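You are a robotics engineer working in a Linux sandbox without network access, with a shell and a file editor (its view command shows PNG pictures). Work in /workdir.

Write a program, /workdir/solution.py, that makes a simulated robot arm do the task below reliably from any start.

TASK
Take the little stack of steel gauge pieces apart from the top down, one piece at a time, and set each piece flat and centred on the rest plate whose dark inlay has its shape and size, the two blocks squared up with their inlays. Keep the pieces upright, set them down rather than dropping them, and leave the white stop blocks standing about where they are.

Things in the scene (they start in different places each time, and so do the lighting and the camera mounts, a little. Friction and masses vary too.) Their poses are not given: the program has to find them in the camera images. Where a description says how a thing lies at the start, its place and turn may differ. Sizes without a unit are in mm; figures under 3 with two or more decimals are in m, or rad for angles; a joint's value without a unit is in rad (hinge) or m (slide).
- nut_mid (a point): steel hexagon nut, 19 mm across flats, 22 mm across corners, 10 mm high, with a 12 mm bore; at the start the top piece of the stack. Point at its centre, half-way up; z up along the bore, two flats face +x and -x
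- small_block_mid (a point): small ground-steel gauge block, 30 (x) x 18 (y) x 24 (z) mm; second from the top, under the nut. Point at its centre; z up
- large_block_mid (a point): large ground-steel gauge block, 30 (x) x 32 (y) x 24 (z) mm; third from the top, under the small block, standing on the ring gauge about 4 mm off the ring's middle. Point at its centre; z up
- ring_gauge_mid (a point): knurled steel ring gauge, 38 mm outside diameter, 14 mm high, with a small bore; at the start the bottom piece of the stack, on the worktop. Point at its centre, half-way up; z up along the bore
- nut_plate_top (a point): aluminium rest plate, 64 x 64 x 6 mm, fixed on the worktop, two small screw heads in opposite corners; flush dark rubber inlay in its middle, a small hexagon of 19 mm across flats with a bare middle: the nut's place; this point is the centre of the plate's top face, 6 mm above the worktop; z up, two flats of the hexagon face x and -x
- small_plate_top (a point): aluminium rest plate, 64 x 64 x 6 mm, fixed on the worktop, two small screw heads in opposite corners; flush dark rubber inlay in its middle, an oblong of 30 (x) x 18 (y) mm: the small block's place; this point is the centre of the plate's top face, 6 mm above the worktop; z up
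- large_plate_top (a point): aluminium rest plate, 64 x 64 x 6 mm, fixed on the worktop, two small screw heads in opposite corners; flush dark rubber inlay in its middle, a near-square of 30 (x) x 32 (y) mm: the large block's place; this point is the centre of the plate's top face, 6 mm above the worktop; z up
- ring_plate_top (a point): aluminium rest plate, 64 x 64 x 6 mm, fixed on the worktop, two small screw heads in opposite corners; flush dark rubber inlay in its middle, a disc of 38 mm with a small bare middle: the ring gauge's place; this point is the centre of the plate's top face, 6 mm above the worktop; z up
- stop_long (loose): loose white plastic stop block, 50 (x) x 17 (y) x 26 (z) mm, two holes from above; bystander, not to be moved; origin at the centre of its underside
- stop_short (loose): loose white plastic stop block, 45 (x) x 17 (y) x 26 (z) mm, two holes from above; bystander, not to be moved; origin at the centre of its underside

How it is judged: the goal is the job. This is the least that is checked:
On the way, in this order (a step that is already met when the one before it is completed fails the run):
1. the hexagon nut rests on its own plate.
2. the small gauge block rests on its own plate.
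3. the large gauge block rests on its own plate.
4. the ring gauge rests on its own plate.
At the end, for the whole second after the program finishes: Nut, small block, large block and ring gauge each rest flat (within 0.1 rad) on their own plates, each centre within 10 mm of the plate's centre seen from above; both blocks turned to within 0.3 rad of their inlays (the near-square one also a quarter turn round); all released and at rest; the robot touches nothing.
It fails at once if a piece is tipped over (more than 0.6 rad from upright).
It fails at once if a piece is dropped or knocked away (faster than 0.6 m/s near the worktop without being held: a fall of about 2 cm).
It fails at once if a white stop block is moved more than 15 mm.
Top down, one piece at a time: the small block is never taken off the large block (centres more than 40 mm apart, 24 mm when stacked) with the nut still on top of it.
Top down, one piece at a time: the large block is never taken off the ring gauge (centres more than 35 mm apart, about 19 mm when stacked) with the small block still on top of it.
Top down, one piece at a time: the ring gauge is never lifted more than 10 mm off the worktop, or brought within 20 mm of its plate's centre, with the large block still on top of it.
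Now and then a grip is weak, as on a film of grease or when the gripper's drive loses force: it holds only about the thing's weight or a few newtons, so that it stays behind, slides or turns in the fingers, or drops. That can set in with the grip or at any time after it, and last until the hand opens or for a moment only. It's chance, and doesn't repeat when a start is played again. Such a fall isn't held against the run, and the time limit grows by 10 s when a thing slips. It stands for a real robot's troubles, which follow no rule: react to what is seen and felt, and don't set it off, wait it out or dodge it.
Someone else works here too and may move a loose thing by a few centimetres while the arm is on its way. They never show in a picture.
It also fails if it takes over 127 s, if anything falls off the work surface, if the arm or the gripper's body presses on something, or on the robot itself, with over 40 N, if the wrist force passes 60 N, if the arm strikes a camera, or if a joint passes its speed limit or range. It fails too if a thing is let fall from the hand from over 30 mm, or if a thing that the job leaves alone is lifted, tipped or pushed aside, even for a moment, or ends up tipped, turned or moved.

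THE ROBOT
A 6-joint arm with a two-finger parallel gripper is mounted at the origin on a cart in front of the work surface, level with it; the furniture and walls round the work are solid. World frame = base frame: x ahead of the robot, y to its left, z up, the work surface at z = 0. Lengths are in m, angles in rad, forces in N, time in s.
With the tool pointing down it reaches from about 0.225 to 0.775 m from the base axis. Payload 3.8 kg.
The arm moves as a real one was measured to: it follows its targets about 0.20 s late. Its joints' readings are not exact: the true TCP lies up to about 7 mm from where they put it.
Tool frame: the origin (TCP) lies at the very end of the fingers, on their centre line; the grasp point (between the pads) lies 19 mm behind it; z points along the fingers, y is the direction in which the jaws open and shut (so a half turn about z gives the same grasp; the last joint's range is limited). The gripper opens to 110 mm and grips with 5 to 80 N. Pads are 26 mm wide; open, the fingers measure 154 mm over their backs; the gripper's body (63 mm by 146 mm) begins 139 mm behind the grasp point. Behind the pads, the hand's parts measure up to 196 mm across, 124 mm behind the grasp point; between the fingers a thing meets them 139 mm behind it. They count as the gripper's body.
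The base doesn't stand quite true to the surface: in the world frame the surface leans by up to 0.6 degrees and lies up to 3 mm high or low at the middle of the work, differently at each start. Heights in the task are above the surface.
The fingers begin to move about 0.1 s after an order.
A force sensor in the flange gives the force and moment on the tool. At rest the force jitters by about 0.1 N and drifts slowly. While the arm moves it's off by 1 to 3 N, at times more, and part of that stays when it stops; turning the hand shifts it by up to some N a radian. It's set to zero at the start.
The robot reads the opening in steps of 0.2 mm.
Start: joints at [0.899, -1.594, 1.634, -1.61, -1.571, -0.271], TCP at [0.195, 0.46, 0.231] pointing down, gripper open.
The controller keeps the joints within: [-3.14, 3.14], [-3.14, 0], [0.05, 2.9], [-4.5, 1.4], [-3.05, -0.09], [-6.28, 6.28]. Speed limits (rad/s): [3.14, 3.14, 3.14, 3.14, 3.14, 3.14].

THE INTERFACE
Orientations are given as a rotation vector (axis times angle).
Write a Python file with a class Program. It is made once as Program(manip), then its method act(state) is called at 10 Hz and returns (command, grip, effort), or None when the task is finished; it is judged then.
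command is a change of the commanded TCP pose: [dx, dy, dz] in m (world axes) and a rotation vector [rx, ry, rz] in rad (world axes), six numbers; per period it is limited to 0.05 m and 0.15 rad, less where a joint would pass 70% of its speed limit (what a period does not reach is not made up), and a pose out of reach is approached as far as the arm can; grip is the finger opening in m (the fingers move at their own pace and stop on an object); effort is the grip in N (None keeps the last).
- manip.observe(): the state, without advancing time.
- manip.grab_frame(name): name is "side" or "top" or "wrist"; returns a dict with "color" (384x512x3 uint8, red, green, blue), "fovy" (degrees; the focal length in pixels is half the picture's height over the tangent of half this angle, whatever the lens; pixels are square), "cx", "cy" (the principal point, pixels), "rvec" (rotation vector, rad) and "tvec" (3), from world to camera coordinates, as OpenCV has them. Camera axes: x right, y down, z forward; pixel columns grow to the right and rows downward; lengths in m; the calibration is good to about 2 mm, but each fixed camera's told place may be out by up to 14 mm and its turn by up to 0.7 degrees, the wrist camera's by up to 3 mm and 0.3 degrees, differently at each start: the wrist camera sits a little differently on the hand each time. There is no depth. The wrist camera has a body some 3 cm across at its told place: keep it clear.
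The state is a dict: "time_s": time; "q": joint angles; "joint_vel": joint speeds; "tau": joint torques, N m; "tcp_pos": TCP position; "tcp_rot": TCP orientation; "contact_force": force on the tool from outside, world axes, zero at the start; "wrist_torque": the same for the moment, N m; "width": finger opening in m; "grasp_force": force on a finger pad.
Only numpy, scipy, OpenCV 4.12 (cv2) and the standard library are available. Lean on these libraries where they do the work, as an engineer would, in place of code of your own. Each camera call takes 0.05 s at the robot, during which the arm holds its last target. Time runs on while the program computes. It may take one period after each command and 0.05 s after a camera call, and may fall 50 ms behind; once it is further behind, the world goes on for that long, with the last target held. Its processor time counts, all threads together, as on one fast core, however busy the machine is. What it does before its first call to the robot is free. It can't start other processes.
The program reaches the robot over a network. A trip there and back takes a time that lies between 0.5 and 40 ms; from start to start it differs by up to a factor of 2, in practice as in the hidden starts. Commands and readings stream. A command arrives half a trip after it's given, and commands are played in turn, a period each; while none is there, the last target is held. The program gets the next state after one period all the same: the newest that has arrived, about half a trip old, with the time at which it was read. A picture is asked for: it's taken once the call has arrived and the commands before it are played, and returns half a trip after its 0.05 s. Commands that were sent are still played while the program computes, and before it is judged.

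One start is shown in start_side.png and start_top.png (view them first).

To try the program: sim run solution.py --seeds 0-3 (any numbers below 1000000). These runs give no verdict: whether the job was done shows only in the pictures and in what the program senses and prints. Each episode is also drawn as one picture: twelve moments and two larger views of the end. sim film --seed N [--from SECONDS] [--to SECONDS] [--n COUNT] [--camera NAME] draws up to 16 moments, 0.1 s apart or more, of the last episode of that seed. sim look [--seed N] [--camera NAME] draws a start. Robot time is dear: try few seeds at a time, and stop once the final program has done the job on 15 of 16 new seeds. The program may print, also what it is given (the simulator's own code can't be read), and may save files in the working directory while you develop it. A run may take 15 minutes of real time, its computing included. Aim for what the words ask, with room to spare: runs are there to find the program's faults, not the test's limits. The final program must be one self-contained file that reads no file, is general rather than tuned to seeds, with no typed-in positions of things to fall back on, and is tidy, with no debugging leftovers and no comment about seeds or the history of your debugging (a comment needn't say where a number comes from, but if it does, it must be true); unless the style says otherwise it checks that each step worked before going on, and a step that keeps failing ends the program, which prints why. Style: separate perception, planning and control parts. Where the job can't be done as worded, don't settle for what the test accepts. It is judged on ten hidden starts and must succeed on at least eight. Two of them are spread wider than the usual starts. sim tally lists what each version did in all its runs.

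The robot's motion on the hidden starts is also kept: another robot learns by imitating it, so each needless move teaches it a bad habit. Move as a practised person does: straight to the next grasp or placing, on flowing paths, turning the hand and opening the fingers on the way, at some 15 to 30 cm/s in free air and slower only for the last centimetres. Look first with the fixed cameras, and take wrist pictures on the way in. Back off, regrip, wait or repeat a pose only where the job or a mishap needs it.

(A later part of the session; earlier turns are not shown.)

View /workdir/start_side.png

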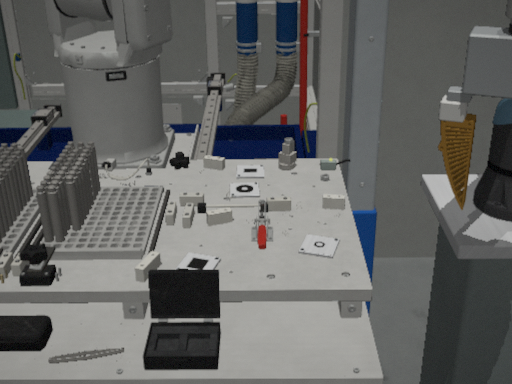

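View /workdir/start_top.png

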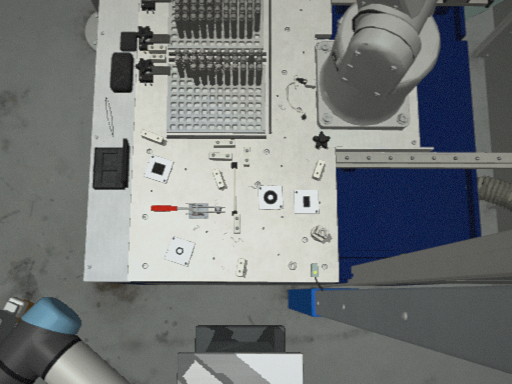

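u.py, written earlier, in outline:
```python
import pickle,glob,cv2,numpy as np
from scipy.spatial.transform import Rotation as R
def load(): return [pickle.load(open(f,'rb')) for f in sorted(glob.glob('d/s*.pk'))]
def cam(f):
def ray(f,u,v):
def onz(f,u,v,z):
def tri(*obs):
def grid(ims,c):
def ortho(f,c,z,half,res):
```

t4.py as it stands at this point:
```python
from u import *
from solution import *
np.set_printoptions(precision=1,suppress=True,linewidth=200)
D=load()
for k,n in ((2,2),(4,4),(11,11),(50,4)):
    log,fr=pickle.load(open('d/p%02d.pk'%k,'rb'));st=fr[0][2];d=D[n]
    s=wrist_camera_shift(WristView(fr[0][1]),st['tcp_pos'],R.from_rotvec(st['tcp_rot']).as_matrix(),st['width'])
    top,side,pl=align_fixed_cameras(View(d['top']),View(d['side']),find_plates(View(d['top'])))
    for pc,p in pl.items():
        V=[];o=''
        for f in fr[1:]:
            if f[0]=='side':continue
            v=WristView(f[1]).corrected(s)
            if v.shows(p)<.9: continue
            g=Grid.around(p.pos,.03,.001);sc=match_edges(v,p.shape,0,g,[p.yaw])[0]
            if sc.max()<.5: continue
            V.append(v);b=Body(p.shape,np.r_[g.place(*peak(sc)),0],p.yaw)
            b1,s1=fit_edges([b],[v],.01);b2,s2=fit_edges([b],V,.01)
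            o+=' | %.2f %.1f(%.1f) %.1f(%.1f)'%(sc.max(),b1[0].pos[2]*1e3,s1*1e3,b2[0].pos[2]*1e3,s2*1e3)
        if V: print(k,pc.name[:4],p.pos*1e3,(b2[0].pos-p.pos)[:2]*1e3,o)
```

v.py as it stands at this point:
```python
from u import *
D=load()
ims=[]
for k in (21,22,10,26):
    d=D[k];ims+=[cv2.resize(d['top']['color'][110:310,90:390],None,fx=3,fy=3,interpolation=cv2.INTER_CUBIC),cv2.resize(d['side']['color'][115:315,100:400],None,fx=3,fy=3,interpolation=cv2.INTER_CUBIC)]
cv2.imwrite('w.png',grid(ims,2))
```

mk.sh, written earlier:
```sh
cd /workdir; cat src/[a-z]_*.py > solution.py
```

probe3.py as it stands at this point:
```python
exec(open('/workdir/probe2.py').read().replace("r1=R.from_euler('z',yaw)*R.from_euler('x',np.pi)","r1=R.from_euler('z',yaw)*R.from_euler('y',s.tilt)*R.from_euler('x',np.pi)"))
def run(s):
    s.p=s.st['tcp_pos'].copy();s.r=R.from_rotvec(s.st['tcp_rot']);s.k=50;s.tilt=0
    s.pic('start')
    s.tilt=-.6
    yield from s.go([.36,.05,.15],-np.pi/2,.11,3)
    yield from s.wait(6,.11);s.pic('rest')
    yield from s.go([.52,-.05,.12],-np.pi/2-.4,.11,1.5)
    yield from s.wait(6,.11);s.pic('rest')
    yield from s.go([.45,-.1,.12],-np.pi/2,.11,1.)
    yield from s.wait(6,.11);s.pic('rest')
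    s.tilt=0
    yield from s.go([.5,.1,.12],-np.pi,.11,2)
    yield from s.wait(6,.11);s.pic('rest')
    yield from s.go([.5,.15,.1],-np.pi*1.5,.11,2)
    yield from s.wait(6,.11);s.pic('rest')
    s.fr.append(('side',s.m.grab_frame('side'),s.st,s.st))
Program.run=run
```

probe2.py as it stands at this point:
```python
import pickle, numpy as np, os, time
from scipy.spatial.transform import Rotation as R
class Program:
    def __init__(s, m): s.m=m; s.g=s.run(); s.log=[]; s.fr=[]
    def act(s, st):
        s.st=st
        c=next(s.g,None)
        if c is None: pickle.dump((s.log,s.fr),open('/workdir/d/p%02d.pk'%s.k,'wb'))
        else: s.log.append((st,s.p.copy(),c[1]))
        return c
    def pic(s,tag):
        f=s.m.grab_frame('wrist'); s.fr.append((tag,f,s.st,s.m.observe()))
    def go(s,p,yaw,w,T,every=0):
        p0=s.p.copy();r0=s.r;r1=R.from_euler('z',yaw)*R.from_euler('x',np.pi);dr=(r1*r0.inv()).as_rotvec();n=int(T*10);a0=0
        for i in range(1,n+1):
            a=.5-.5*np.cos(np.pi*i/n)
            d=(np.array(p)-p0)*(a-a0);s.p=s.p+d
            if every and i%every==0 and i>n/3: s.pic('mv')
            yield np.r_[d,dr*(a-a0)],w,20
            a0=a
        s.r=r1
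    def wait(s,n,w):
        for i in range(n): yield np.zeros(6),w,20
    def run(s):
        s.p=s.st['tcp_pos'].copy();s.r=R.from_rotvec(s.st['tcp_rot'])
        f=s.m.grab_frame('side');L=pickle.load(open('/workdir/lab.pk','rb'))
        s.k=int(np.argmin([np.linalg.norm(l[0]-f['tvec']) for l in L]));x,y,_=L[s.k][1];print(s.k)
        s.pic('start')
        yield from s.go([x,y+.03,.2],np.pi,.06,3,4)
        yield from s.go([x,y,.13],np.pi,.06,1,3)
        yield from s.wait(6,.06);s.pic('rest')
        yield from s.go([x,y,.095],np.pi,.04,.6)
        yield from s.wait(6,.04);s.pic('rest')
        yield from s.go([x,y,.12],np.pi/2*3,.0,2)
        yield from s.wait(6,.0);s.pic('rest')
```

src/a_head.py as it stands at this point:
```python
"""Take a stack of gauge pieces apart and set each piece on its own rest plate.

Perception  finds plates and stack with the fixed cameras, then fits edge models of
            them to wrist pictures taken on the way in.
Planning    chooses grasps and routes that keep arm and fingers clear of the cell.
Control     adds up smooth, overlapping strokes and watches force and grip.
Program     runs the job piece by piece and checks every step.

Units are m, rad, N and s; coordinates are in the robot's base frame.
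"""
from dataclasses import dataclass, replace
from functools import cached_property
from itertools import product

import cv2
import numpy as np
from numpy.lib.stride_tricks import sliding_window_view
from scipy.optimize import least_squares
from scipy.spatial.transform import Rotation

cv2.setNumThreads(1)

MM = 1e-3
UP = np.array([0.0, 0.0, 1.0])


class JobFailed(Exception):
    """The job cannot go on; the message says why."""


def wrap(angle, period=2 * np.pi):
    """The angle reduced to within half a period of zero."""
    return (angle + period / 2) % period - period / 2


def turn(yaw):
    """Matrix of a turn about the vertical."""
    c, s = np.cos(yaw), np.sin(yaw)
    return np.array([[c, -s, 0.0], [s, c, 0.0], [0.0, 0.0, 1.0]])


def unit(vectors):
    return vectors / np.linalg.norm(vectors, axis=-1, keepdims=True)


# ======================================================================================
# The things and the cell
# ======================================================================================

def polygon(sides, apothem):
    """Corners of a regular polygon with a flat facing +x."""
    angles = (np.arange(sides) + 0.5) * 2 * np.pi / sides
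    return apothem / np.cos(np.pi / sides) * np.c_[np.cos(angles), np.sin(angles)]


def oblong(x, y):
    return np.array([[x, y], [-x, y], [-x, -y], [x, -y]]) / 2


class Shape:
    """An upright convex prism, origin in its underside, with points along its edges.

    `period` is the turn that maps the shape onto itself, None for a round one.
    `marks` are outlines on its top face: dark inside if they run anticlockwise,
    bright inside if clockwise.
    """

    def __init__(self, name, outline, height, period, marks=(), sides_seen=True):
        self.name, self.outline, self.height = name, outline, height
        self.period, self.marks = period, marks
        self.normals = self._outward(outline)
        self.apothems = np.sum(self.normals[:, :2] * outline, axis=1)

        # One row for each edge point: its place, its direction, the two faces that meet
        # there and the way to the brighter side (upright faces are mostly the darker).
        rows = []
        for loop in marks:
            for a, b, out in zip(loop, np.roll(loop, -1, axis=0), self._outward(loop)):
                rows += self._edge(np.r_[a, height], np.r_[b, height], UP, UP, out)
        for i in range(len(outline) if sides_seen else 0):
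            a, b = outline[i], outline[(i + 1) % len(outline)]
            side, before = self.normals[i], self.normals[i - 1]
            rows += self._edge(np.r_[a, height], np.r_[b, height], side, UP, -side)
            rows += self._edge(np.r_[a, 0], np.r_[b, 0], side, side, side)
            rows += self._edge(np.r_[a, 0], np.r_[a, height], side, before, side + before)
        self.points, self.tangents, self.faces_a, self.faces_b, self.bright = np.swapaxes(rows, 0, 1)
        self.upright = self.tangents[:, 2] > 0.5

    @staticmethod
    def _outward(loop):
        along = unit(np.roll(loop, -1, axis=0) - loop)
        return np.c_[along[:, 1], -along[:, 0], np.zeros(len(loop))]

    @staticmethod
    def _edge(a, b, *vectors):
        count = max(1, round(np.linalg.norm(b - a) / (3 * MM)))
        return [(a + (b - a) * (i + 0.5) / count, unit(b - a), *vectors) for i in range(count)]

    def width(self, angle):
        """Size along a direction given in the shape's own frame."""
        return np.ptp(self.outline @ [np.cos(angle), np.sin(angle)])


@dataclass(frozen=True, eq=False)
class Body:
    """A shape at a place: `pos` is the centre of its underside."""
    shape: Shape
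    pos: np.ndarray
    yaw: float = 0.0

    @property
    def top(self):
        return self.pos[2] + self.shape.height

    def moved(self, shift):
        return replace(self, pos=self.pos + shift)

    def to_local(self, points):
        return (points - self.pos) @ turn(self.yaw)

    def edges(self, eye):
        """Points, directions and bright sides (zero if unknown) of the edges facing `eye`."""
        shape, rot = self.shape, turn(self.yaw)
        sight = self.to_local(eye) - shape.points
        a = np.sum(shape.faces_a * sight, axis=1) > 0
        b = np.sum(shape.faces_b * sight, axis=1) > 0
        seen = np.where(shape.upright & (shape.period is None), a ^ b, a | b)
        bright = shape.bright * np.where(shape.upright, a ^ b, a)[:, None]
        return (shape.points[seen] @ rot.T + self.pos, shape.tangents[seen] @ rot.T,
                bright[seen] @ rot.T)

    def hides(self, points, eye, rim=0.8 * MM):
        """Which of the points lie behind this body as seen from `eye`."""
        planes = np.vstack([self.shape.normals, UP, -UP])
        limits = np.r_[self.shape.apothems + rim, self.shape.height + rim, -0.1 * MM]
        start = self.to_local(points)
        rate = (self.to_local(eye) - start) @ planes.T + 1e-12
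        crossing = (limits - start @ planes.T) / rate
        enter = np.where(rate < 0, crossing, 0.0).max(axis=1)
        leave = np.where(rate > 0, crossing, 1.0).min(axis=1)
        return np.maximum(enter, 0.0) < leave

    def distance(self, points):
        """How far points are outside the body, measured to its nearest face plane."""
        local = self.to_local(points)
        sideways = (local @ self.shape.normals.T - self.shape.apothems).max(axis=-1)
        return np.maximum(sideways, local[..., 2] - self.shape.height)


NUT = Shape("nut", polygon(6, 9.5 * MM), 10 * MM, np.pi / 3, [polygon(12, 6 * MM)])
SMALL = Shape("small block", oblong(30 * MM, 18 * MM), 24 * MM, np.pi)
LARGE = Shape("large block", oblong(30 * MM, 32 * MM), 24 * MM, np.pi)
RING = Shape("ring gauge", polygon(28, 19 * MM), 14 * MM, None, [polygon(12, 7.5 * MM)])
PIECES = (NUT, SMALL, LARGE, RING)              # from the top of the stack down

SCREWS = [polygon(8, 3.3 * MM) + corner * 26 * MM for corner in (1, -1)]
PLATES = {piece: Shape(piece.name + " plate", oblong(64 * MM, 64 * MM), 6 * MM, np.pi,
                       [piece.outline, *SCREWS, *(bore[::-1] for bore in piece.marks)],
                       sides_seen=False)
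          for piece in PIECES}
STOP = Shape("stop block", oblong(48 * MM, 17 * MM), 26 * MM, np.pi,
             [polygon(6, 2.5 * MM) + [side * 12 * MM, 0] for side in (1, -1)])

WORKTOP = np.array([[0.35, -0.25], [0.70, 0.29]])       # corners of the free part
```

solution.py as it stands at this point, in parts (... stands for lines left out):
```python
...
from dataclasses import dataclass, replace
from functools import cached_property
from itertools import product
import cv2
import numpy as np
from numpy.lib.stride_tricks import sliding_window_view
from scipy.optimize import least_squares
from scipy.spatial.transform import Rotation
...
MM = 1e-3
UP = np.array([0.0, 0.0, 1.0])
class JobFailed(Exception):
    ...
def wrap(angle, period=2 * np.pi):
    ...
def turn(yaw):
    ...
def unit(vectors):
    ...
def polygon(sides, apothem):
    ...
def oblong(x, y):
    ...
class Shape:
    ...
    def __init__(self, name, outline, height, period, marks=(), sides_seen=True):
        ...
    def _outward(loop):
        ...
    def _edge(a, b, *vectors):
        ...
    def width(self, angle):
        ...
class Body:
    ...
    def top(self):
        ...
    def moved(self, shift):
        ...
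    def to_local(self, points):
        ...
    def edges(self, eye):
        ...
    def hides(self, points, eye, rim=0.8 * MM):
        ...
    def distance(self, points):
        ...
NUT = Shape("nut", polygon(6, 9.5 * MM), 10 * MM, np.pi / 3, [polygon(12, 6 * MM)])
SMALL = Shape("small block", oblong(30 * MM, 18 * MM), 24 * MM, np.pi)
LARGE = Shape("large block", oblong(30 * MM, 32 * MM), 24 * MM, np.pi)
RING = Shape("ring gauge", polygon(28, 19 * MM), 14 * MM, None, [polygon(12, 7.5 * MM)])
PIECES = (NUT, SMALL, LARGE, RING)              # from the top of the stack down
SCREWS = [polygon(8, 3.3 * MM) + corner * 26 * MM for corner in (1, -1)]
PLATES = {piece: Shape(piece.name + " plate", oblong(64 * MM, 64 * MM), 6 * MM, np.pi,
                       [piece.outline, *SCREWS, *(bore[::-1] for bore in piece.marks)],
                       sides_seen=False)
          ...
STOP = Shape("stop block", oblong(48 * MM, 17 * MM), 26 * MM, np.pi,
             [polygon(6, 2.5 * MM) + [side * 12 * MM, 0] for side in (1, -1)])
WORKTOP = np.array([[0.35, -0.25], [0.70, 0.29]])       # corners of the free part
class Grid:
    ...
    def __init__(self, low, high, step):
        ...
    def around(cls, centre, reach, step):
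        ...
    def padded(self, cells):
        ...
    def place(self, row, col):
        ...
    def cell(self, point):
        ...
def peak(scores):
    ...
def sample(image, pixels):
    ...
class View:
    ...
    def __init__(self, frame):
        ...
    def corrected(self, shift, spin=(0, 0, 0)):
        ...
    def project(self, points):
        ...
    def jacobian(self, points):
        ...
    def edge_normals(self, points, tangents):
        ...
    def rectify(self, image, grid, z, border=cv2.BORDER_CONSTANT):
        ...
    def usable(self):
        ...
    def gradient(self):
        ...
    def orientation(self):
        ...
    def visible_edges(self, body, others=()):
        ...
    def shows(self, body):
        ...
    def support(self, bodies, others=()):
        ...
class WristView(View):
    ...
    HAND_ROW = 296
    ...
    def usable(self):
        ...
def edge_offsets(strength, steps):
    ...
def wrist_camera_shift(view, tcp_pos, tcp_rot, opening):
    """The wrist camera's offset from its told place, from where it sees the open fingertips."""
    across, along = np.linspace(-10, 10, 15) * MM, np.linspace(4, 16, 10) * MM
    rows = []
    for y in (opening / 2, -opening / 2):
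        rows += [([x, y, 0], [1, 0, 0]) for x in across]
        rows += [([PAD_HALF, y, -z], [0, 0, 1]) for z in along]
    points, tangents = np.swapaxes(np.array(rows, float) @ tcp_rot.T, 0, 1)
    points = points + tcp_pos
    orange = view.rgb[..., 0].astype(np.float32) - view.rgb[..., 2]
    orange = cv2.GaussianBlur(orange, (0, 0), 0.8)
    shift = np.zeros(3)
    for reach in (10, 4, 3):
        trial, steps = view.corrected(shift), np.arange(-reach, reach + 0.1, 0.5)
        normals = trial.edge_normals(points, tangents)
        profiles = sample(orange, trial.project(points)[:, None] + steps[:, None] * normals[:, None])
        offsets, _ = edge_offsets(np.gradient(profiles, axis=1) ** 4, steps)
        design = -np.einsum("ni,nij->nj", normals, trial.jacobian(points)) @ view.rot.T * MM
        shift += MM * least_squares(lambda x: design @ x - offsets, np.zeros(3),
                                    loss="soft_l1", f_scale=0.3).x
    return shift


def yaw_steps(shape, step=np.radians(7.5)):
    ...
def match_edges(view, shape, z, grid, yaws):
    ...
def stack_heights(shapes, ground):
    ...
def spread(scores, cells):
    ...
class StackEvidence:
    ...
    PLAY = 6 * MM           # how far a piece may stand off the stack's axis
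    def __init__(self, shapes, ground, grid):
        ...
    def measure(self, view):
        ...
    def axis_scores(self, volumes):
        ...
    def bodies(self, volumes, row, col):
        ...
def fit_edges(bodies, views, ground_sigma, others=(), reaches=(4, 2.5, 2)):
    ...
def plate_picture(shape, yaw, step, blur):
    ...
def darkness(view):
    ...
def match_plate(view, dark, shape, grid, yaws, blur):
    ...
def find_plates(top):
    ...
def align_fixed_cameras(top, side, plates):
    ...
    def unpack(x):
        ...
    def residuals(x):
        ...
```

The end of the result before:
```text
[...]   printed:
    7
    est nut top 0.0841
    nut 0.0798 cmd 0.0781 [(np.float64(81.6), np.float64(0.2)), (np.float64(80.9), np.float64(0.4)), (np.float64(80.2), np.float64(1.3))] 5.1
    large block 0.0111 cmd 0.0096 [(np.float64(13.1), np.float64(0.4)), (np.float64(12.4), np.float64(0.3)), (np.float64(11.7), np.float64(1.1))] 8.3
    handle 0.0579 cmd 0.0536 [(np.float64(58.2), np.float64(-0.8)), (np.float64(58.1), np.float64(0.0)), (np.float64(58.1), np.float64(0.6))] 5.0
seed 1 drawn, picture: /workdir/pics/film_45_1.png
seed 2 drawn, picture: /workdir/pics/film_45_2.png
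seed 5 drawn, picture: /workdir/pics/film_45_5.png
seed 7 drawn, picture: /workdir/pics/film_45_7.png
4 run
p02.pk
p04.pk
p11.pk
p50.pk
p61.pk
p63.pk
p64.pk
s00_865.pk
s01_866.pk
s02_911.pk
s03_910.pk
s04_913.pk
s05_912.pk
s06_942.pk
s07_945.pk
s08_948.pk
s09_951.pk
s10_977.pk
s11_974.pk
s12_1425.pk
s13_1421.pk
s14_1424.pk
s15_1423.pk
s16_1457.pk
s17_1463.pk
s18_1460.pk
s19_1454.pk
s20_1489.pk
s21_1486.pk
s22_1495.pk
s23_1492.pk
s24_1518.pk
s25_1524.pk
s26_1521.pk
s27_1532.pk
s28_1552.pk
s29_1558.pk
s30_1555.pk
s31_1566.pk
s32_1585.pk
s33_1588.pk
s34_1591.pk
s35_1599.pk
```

```bash
cd /workdir; sim film --seed 7 --from 13.5 --to 16.6 --n 12 --camera side; cat > t4.py <<'E'
from u import *
from solution import *
np.set_printoptions(precision=1,suppress=True,linewidth=200)
D=load()
for k,n in ((61,1),(63,3),(64,4)):
    log,fr=pickle.load(open('d/p%02d.pk'%k,'rb'));st=fr[0][2];d=D[n]
    s=wrist_camera_shift(WristView(fr[0][1]),st['tcp_pos'],R.from_rotvec(st['tcp_rot']).as_matrix(),st['width']);print(s*1e3)
    top,side,pl=align_fixed_cameras(View(d['top']),View(d['side']),find_plates(View(d['top'])))
    print([(f[1],(f[2]*1e3).round(1),round(f[3],1)) for f in fr if f[0]=='touch'])
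    for pc,p in pl.items():
        V=[];o=''
        for f in fr[1:]:
            if f[0]=='touch':o+=' T';continue
            v=WristView(f[1]).corrected(s)
            if v.shows(p)<.9: continue
            g=Grid.around(p.pos,.03,.001);sc=match_edges(v,p.shape,0,g,[p.yaw])[0]
            if sc.max()<.5: continue
            V.append(v);b=Body(p.shape,np.r_[g.place(*peak(sc)),0],p.yaw)
            b1,s1=fit_edges([b],[v],.01);b2,s2=fit_edges([b],V[-6:],.01)
            o+='|%.1f %.1f'%(b1[0].top*1e3,b2[0].top*1e3)
        if V: print(k,pc.name[:4],p.pos*1e3,o)
E
python3 t4.py; ls pics
```

```text
picture: /workdir/pics/part_0_7.png
[ 1.8 -0.9  1.3]
[('nut', array([610.9, 137.9,  75.5]), np.float64(6.9)), ('small block', array([433.2, 224.2,  10.4]), np.float64(7.4))]
61 ring [522.6 -62.2  -0. ] |6.1 6.1|6.8 7.0|6.3 6.7 T T
61 smal [433.1 224.1  -0. ] |10.3 10.3|10.6 10.9|10.7 10.7|11.2 10.8 T|10.2 10.6|9.8 10.5 T
[-0.8 -1.8  0.4]
[('nut', array([576.7, -27. ,  75.4]), np.float64(4.2)), ('large block', array([431.8, 104.6,   9.1]), np.float64(10.1)), ('ring gauge', array([609.4, 199.1,  12. ]), np.float64(7.9))]
63 larg [431.7 104.6  -0. ] |7.4 7.4|6.7 7.6|7.5 7.9 T|7.5 8.8|7.4 8.5 T T
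63 smal [ 631.5 -181.8    0. ] |9.2 9.2|7.8 9.3|7.4 8.9|8.0 8.5 T|8.3 7.8 T T
63 ring [609.2 199.1  -0. ] |5.3 5.3|4.5 7.2|5.1 7.5|4.5 7.1 T|6.0 7.0|6.7 6.9 T|6.5 7.2|6.5 7.2|6.2 7.7|6.4 8.3|6.4 8.7|6.7 8.8 T
63 nut [469.3 -82.3   0. ] |5.8 5.8 T|7.1 7.5|7.2 7.6|6.8 7.5|6.7 7.1 T|6.7 6.8 T
[-1.   2.6  0.7]
[('nut', array([451.3,  77.5,  74.8]), np.float64(6.2)), ('small block', array([563.2, 199. ,  11.3]), np.float64(8.7))]
64 larg [559.4 -65.3  -0. ] |7.5 7.5|8.4 8.1|7.8 8.1|7.5 7.9 T|7.4 7.6 T
64 smal [563. 199.  -0.] |9.9 9.9|9.8 9.9|10.0 10.1 T|9.9 9.8|10.0 9.8|10.6 9.9|9.4 9.8|9.3 9.8|9.2 9.8 T
64 nut [ 470.2 -131.1   -0. ] |6.7 6.7|6.7 6.8|6.4 6.6|6.4 6.5 T T
film_16_0.png
film_16_10.png
film_16_3.png
film_16_5.png
film_17_5.png
film_45_1.png
film_45_2.png
film_45_5.png
film_45_7.png
part_0_7.png
```

View /workdir/pics/part_0_7.png

View /workdir/pics/film_45_7.png

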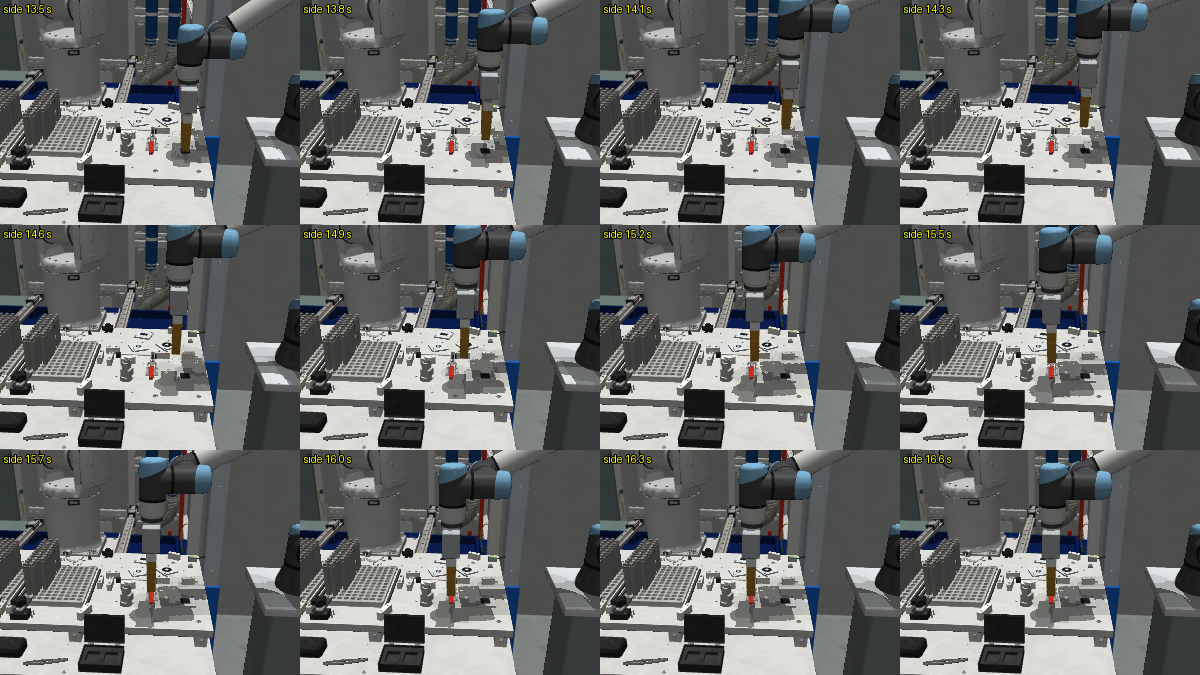

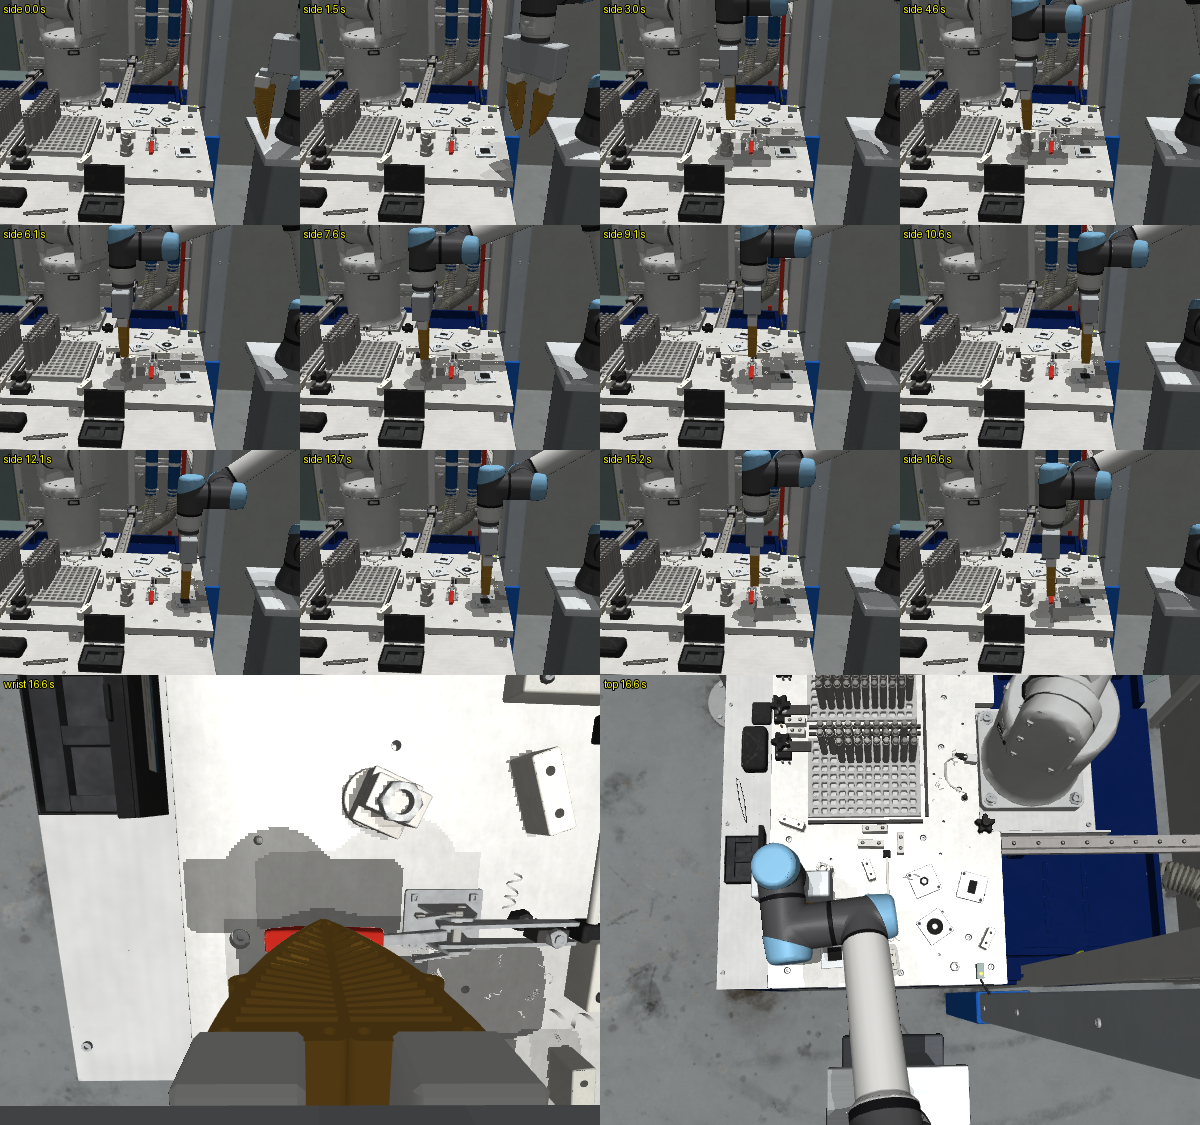

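```bash
cd /workdir; cat > t5.py <<'E'
from u import *
from solution import *
np.set_printoptions(precision=2,suppress=True,linewidth=200)
D=load();sh=[];H=[]
for k,d in enumerate(D):
    st=d['st'];sh.append(wrist_camera_shift(WristView(d['wrist']),st['tcp_pos'],R.from_rotvec(st['tcp_rot']).as_matrix(),st['width']))
    top,side,pl=align_fixed_cameras(View(d['top']),View(d['side']),find_plates(View(d['top'])))
    g=Grid(*WORKTOP,.001);im=top.rectify(top.rgb,g,.04).astype('f4');red=im[...,0]-im[...,1];r,c=np.nonzero(red>.5*red.max());h=g.place(r.mean(),c.mean());H.append([*h,np.ptp(r)*1e-3,np.ptp(c)*1e-3])
    o=[(p.shape.name[:4],((p.pos[:2]-h)*1e3).round().tolist()) for p in pl.values() if abs(p.pos[0]-h[0])<.07 and p.pos[1]>0]
    gs=Grid(*WORKTOP,.002);yw=yaw_steps(STOP);v=(match_edges(top,STOP,0,gs,yw)+match_edges(side,STOP,0,gs,yw))/2
    Y,X=np.mgrid[:gs.size[1],:gs.size[0]];P=gs.low+np.dstack([X,Y])*gs.step
    for p in pl.values(): v[:,np.linalg.norm(P-p.pos[:2],axis=2)<.045]=0
    ss=[]
    for i in range(8):
        a,r,c=peak(v);ss.append((round(float(v[a,r,c]),2),*((gs.place(r,c))*1e3).round().astype(int).tolist()));v[:,max(r-12,0):r+13,max(c-12,0):c+13]=0
    print(k,o,ss)
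print(np.mean(sh,0)*1e3,np.std(sh,0)*1e3,np.mean(H,0)*1e3,np.std(H,0)*1e3)
# mark sizes
for k,n,name,z in ((63,3,RING,.0111),(63,3,LARGE,.0085),(64,4,SMALL,.0105),(61,1,SMALL,.0098),(63,3,NUT,.007)):
    log,fr=pickle.load(open('d/p%02d.pk'%k,'rb'));d=D[n];p=align_fixed_cameras(View(d['top']),View(d['side']),find_plates(View(d['top'])))[2][name]
    for f in fr[1:]:
        if f[0]=='touch':continue
        v=WristView(f[1]).corrected(sh[n])
        if v.shows(p)<.95 or v.eye[2]>.33: continue
        g=Grid.around(p.pos,.03,.001);sc=match_edges(v,p.shape,0,g,[p.yaw])[0];b=fit_edges([Body(p.shape,np.r_[g.place(*peak(sc)),z-.006],p.yaw)],[v],1e-5)[0][0]
        P,T,Bv=b.edges(v.eye);stp=np.arange(-2,2.01,.1)*MM
        gray=cv2.cvtColor(v.rgb.astype('f4'),cv2.COLOR_RGB2GRAY);pr=sample(gray,v.project(P[:,None]+stp[:,None]*Bv[:,None]));off=edge_offsets(cv2.GaussianBlur(np.gradient(pr,axis=1),(0,0),3,sigmaY=.01),stp)[0]*1e3
        l=b.to_local(P)*1e3;r=np.hypot(l[:,0],l[:,1]);sc_=r>30;rad=np.sum(unit(P-b.pos)*Bv,1)
        print(name.name,'outer %.2f hole %.2f screw r %.2f screw out %.2f'%(off[(r>8.2)&~sc_].mean(),-off[r<8.2].mean() if (r<8.2).any() else 0,off[sc_].mean(),2*(off*rad)[sc_].mean()))
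E
python3 t5.py
```

```text
0 [] [(0.48, 470, -226), (0.46, 602, 58), (0.43, 700, 42), (0.36, 370, -192), (0.35, 666, 60), (0.35, 368, 0), (0.35, 638, 50), (0.34, 502, 110)]
1 [] [(0.43, 694, 44), (0.42, 424, -54), (0.4, 380, 40), (0.36, 634, 62), (0.36, 498, 116), (0.33, 688, -218), (0.32, 476, 18), (0.32, 660, 72)]
2 [] [(0.44, 544, -66), (0.42, 700, 38), (0.42, 478, 6), (0.4, 600, 60), (0.36, 638, 50), (0.34, 356, -198), (0.34, 548, 26), (0.34, 664, 44)]
3 [] [(0.42, 558, -114), (0.41, 612, 58), (0.41, 374, -8), (0.38, 676, 62), (0.36, 490, 6), (0.35, 524, 106), (0.33, 650, 52), (0.31, 540, 142)]
4 [('smal', [50.0, 10.0])] [(0.44, 656, -24), (0.43, 694, 44), (0.42, 562, 274), (0.42, 596, 50), (0.42, 660, 56), (0.38, 610, 286), (0.38, 476, 2), (0.37, 646, -140)]
5 [('larg', [22.0, 18.0])] [(0.45, 692, 48), (0.44, 474, 10), (0.43, 594, 62), (0.42, 658, 44), (0.41, 618, -222), (0.4, 384, 76), (0.38, 352, -192), (0.38, 496, 110)]
6 [('ring', [61.0, 29.0])] [(0.5, 480, 8), (0.42, 668, 44), (0.41, 602, 62), (0.39, 700, 52), (0.39, 370, 66), (0.38, 504, 110), (0.37, 662, -18), (0.37, 472, -56)]
7 [] [(0.44, 484, 8), (0.43, 440, -214), (0.42, 508, 110), (0.4, 394, 10), (0.39, 668, 46), (0.38, 668, -14), (0.37, 606, 58), (0.35, 642, 50)]
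8 [] [(0.45, 596, 54), (0.43, 698, 44), (0.42, 476, 0), (0.4, 436, -60), (0.39, 350, -202), (0.38, 662, 38), (0.36, 660, -24), (0.35, 636, 42)]
9 [] [(0.47, 556, -80), (0.45, 608, 72), (0.42, 490, 18), (0.41, 390, 58), (0.37, 570, 290), (0.36, 368, -180), (0.36, 644, 60), (0.35, 510, 120)]
10 [] [(0.41, 548, -62), (0.39, 670, 66), (0.35, 388, 66), (0.32, 484, 10), (0.32, 520, 146), (0.32, 642, 56), (0.31, 606, 64), (0.31, 610, 36)]
11 [('smal', [50.0, 25.0])] [(0.43, 698, 44), (0.41, 600, 72), (0.35, 372, 10), (0.35, 664, 52), (0.35, 638, 60), (0.33, 564, 290), (0.33, 660, -236), (0.31, 540, -110)]
12 [] [(0.47, 604, 66), (0.45, 616, -72), (0.37, 506, 118), (0.37, 406, 64), (0.34, 484, 16), (0.33, 642, 62), (0.32, 670, 54), (0.31, 700, 64)]
13 [] [(0.49, 480, 22), (0.41, 698, 66), (0.4, 600, 74), (0.4, 662, -4), (0.4, 586, -38), (0.38, 360, -250), (0.38, 666, 70), (0.37, 366, 14)]
14 [('ring', [2.0, 33.0])] [(0.46, 586, -66), (0.42, 604, 60), (0.37, 480, 6), (0.36, 700, 52), (0.36, 640, 50), (0.35, 402, 26), (0.34, 664, -18), (0.34, 360, -196)]
15 [] [(0.43, 598, 62), (0.42, 476, 12), (0.42, 698, 38), (0.41, 658, -12), (0.38, 376, 44), (0.35, 350, -188), (0.34, 634, 56), (0.34, 682, -110)]
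16 [] [(0.46, 690, 36), (0.41, 586, 62), (0.41, 468, 10), (0.4, 650, -14), (0.39, 626, 52), (0.37, 354, 48), (0.37, 476, -142), (0.37, 492, 112)]
17 [] [(0.47, 612, 72), (0.46, 594, -92), (0.38, 622, -250), (0.37, 678, 60), (0.37, 492, 22), (0.36, 650, 66), (0.36, 370, -250), (0.34, 560, 44)]
18 [('nut ', [-24.0, 35.0])] [(0.43, 600, 68), (0.42, 698, 48), (0.39, 480, 18), (0.39, 638, 62), (0.38, 520, 116), (0.37, 408, 72), (0.35, 664, 54), (0.33, 606, -250)]
19 [] [(0.44, 482, 0), (0.42, 410, 50), (0.41, 604, 50), (0.4, 668, 54), (0.37, 450, -168), (0.37, 664, -24), (0.36, 360, -204), (0.36, 700, 44)]
20 [] [(0.44, 476, 16), (0.42, 660, 52), (0.41, 696, 58), (0.41, 406, 82), (0.39, 596, 74), (0.36, 500, 118), (0.36, 544, 36), (0.36, 634, 58)]
21 [] [(0.53, 534, -72), (0.5, 606, 50), (0.43, 382, 34), (0.38, 616, 288), (0.37, 670, 56), (0.36, 484, -2), (0.36, 566, 278), (0.35, 668, -24)]
22 [('ring', [65.0, -5.0])] [(0.51, 700, 32), (0.45, 370, 14), (0.4, 624, -246), (0.37, 600, 52), (0.37, 650, -250), (0.36, 514, 130), (0.35, 664, 56), (0.34, 514, 100)]
23 [('smal', [-35.0, 30.0])] [(0.53, 474, 4), (0.48, 596, 58), (0.46, 694, 42), (0.42, 590, -50), (0.4, 392, 40), (0.39, 634, 46), (0.38, 498, 106), (0.37, 352, -200)]
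24 [] [(0.52, 476, 10), (0.46, 660, 44), (0.43, 594, 62), (0.43, 694, 40), (0.43, 656, -16), (0.39, 564, -64), (0.39, 402, 58), (0.37, 498, 110)]
25 [] [(0.44, 590, 70), (0.44, 538, -50), (0.43, 470, 18), (0.4, 688, 50), (0.39, 654, 54), (0.37, 492, 120), (0.37, 626, 62), (0.36, 398, 62)]
26 [] [(0.48, 672, -112), (0.46, 692, 42), (0.44, 472, 16), (0.44, 592, 66), (0.41, 352, -114), (0.37, 362, -182), (0.36, 386, 66), (0.35, 658, 70)]
27 [] [(0.48, 598, 56), (0.45, 698, 36), (0.43, 478, 6), (0.38, 636, 48), (0.37, 594, -168), (0.36, 356, -198), (0.36, 664, 42), (0.35, 680, 290)]
28 [] [(0.44, 476, 18), (0.44, 698, 44), (0.4, 662, 54), (0.39, 600, -126), (0.39, 598, 68), (0.38, 352, -180), (0.38, 660, -6), (0.38, 636, 62)]
29 [] [(0.47, 604, 60), (0.44, 686, -108), (0.41, 482, 8), (0.38, 700, 36), (0.37, 640, 52), (0.37, 386, 34), (0.36, 670, 44), (0.36, 698, -212)]
30 [('larg', [-60.0, 22.0])] [(0.42, 560, -56), (0.41, 698, 44), (0.38, 664, 74), (0.38, 502, 120), (0.37, 396, 52), (0.36, 480, 18), (0.33, 638, 62), (0.32, 612, -250)]
31 [] [(0.46, 478, 2), (0.44, 698, 46), (0.41, 398, 28), (0.4, 600, 52), (0.39, 662, 56), (0.38, 662, -24), (0.37, 636, 46), (0.36, 652, -76)]
32 [('smal', [17.0, 43.0])] [(0.43, 600, 72), (0.42, 666, 72), (0.42, 480, 20), (0.41, 664, -4), (0.39, 700, 64), (0.39, 534, -32), (0.38, 402, 30), (0.34, 504, 122)]
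33 [] [(0.47, 546, -80), (0.45, 474, 8), (0.42, 696, 52), (0.4, 376, 16), (0.39, 596, 58), (0.38, 660, 60), (0.36, 688, -216), (0.35, 354, -194)]
34 [] [(0.46, 472, 6), (0.44, 594, 58), (0.43, 694, 50), (0.39, 654, -18), (0.38, 368, 44), (0.38, 658, 42), (0.36, 496, 110), (0.35, 632, 48)]
35 [] [(0.49, 598, 64), (0.43, 698, 44), (0.41, 476, 10), (0.41, 560, -64), (0.39, 500, 112), (0.38, 370, 60), (0.38, 634, 54), (0.36, 662, 48)]
[-0.15 -0.13  1.39] [1.22 1.41 1.24] [516.18 200.63  66.64  13.64] [4.86 6.21 0.71 0.75]
ring gauge outer -0.36 hole -0.85 screw r -0.17 screw out -0.23
ring gauge outer -0.38 hole -0.83 screw r -0.12 screw out -0.21
ring gauge outer -0.37 hole -0.80 screw r -0.16 screw out -0.02
ring gauge outer -0.36 hole -0.81 screw r -0.17 screw out -0.09
ring gauge outer -0.30 hole -0.82 screw r -0.19 screw out -0.21
ring gauge outer -0.31 hole -0.85 screw r -0.14 screw out -0.15
ring gauge outer -0.34 hole -0.87 screw r -0.10 screw out -0.32
large block outer -0.15 hole 0.00 screw r -0.04 screw out -0.18
small block outer -0.15 hole 0.00 screw r -0.04 screw out -0.14
small block outer -0.16 hole 0.00 screw r -0.04 screw out -0.04
small block outer -0.18 hole 0.00 screw r -0.11 screw out -0.10
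small block outer -0.17 hole 0.00 screw r -0.11 screw out -0.08
small block outer -0.16 hole 0.00 screw r -0.05 screw out -0.14
small block outer -0.15 hole 0.00 screw r -0.16 screw out -0.17
small block outer -0.12 hole 0.00 screw r -0.06 screw out -0.05
small block outer -0.05 hole 0.00 screw r 0.07 screw out 0.30
small block outer -0.02 hole 0.00 screw r 0.11 screw out 0.25
nut outer -0.15 hole 0.18 screw r -0.12 screw out -0.05
nut outer -0.04 hole 0.08 screw r 0.04 screw out 0.05
nut outer -0.06 hole 0.07 screw r -0.08 screw out -0.05
nut outer -0.11 hole 0.25 screw r -0.05 screw out -0.23
```

```bash
cd /workdir; sed -i 's/\[polygon(12, 7.5 \* MM)\]/[polygon(12, 6.5 * MM)]/; s/polygon(28, 19 \* MM)/polygon(28, 18.9 * MM)/' src/a_head.py; sed -i 's/for y in (opening \/ 2, -opening \/ 2):/for y in np.array([1, -1]) * (opening \/ 2 + TIP_SETBACK):/' src/b_vision.py; echo "TIP_SETBACK=.33*MM" >> src/c_plan.py; sh mk.sh
cat > probe5.py <<'E'
exec(open('/workdir/probe2.py').read().replace("r1=R.from_euler('z',yaw)*R.from_euler('x',np.pi)","r1=R.from_euler('z',yaw)*R.from_euler('y',s.tilt)*R.from_euler('x',np.pi)"))
def touch(s,name,d,L):
    d=np.array(d,float)
    yield from s.wait(4,0);f0=s.st['contact_force'];n=0
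    while n<L and -(s.st['contact_force']-f0)@d<4:
        n+=1;s.p=s.p+d*.001;yield np.r_[d*.001,0,0,0],0,20
    print(name,(s.st['tcp_pos']*1e3).round(1),(s.st['contact_force']-f0).round(1),n<L)
    s.p=s.p-d*.005;yield np.r_[-d*.005,0,0,0],0,20
def run(s):
    s.p=s.st['tcp_pos'].copy();s.r=R.from_rotvec(s.st['tcp_rot']);s.k=51;s.tilt=0
    s.pic('start')
    yield from s.go([.47,.26,.1],np.pi,.1,1.5)
    yield from s.wait(4,.1);s.pic('rest')
    yield from s.go([.516,.255,.066],np.pi,0,.8)
    for y in (.255,.242,.232,.215,.185,.16,.11,.06):
        yield from s.go([.516,y,.066],np.pi,0,.6)
        yield from touch(s,'down',[0,0,-1],38)
        yield from s.go([.516,y,.066],np.pi,0,.5)
    yield from s.go([.485,.215,.07],np.pi*1.5,0,1.8)
    for z in (.045,.016):
        yield from s.go([.485,.215,z],np.pi*1.5,0,.6)
        yield from touch(s,'side',[1,0,0],35)
    yield from s.go([.48,.215,.07],np.pi*1.5,.1,.7);yield from s.wait(3,.1);s.pic('rest')
    s.tilt=-.9
    yield from s.go([.516,.28,.06],np.pi*1.5,.1,1.5);yield from s.wait(3,.1);s.pic('rest')
    yield from s.go([.516,.27,.02],np.pi*1.5,0,.8)
    yield from touch(s,'under',[0,-1,0],55)
Program.run=run
E
sim run probe5.py --seeds 1;  cat > v.py <<'E'
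from u import *
log,fr=pickle.load(open('d/p51.pk','rb'))
cv2.imwrite('w.png',grid([cv2.resize(f[1]['color'],None,fx=1.25,fy=1.25,interpolation=cv2.INTER_CUBIC) for f in fr[1:]],3))
E
python3 v.py
```

View /workdir/w.png

```text
seed 1: ran (49.21 s)
  peaks (forces smoothed over 0.04 s; joint_speed as a share of its limit): {'wrist_N': 40.34, 'joint_speed': 0.34}
  printed:
    down [516.  255.   29.9] [-0.1 -0.2  0.1] False
    down [516.3 242.4  41.3] [-0.4  3.2  5. ] True
    down [516.2 232.   55.2] [-1.2 -0.3  5.1] True
    down [516.2 215.   58.2] [-1.2 -0.1  6. ] True
    down [516.2 185.   57.3] [-3.1  0.   8.5] True
    down [516.3 160.   51.3] [-1.6 -0.3  7.7] True
    down [516.2 110.   45.2] [-1.7  0.1  5.1] True
    down [516.2  60.   41.2] [-2.6 -0.8  7.5] True
    side [500.8 215.   44.9] [-5.1  0.1  1.6] True
    side [487.2 215.   15.7] [-11.5  -2.4   7.6] True
    under [515.9 220.4  19.7] [ 1.2  6.4 -2.6] True
seed 1 drawn, picture: /workdir/pics/film_46_1.png
1 run
```

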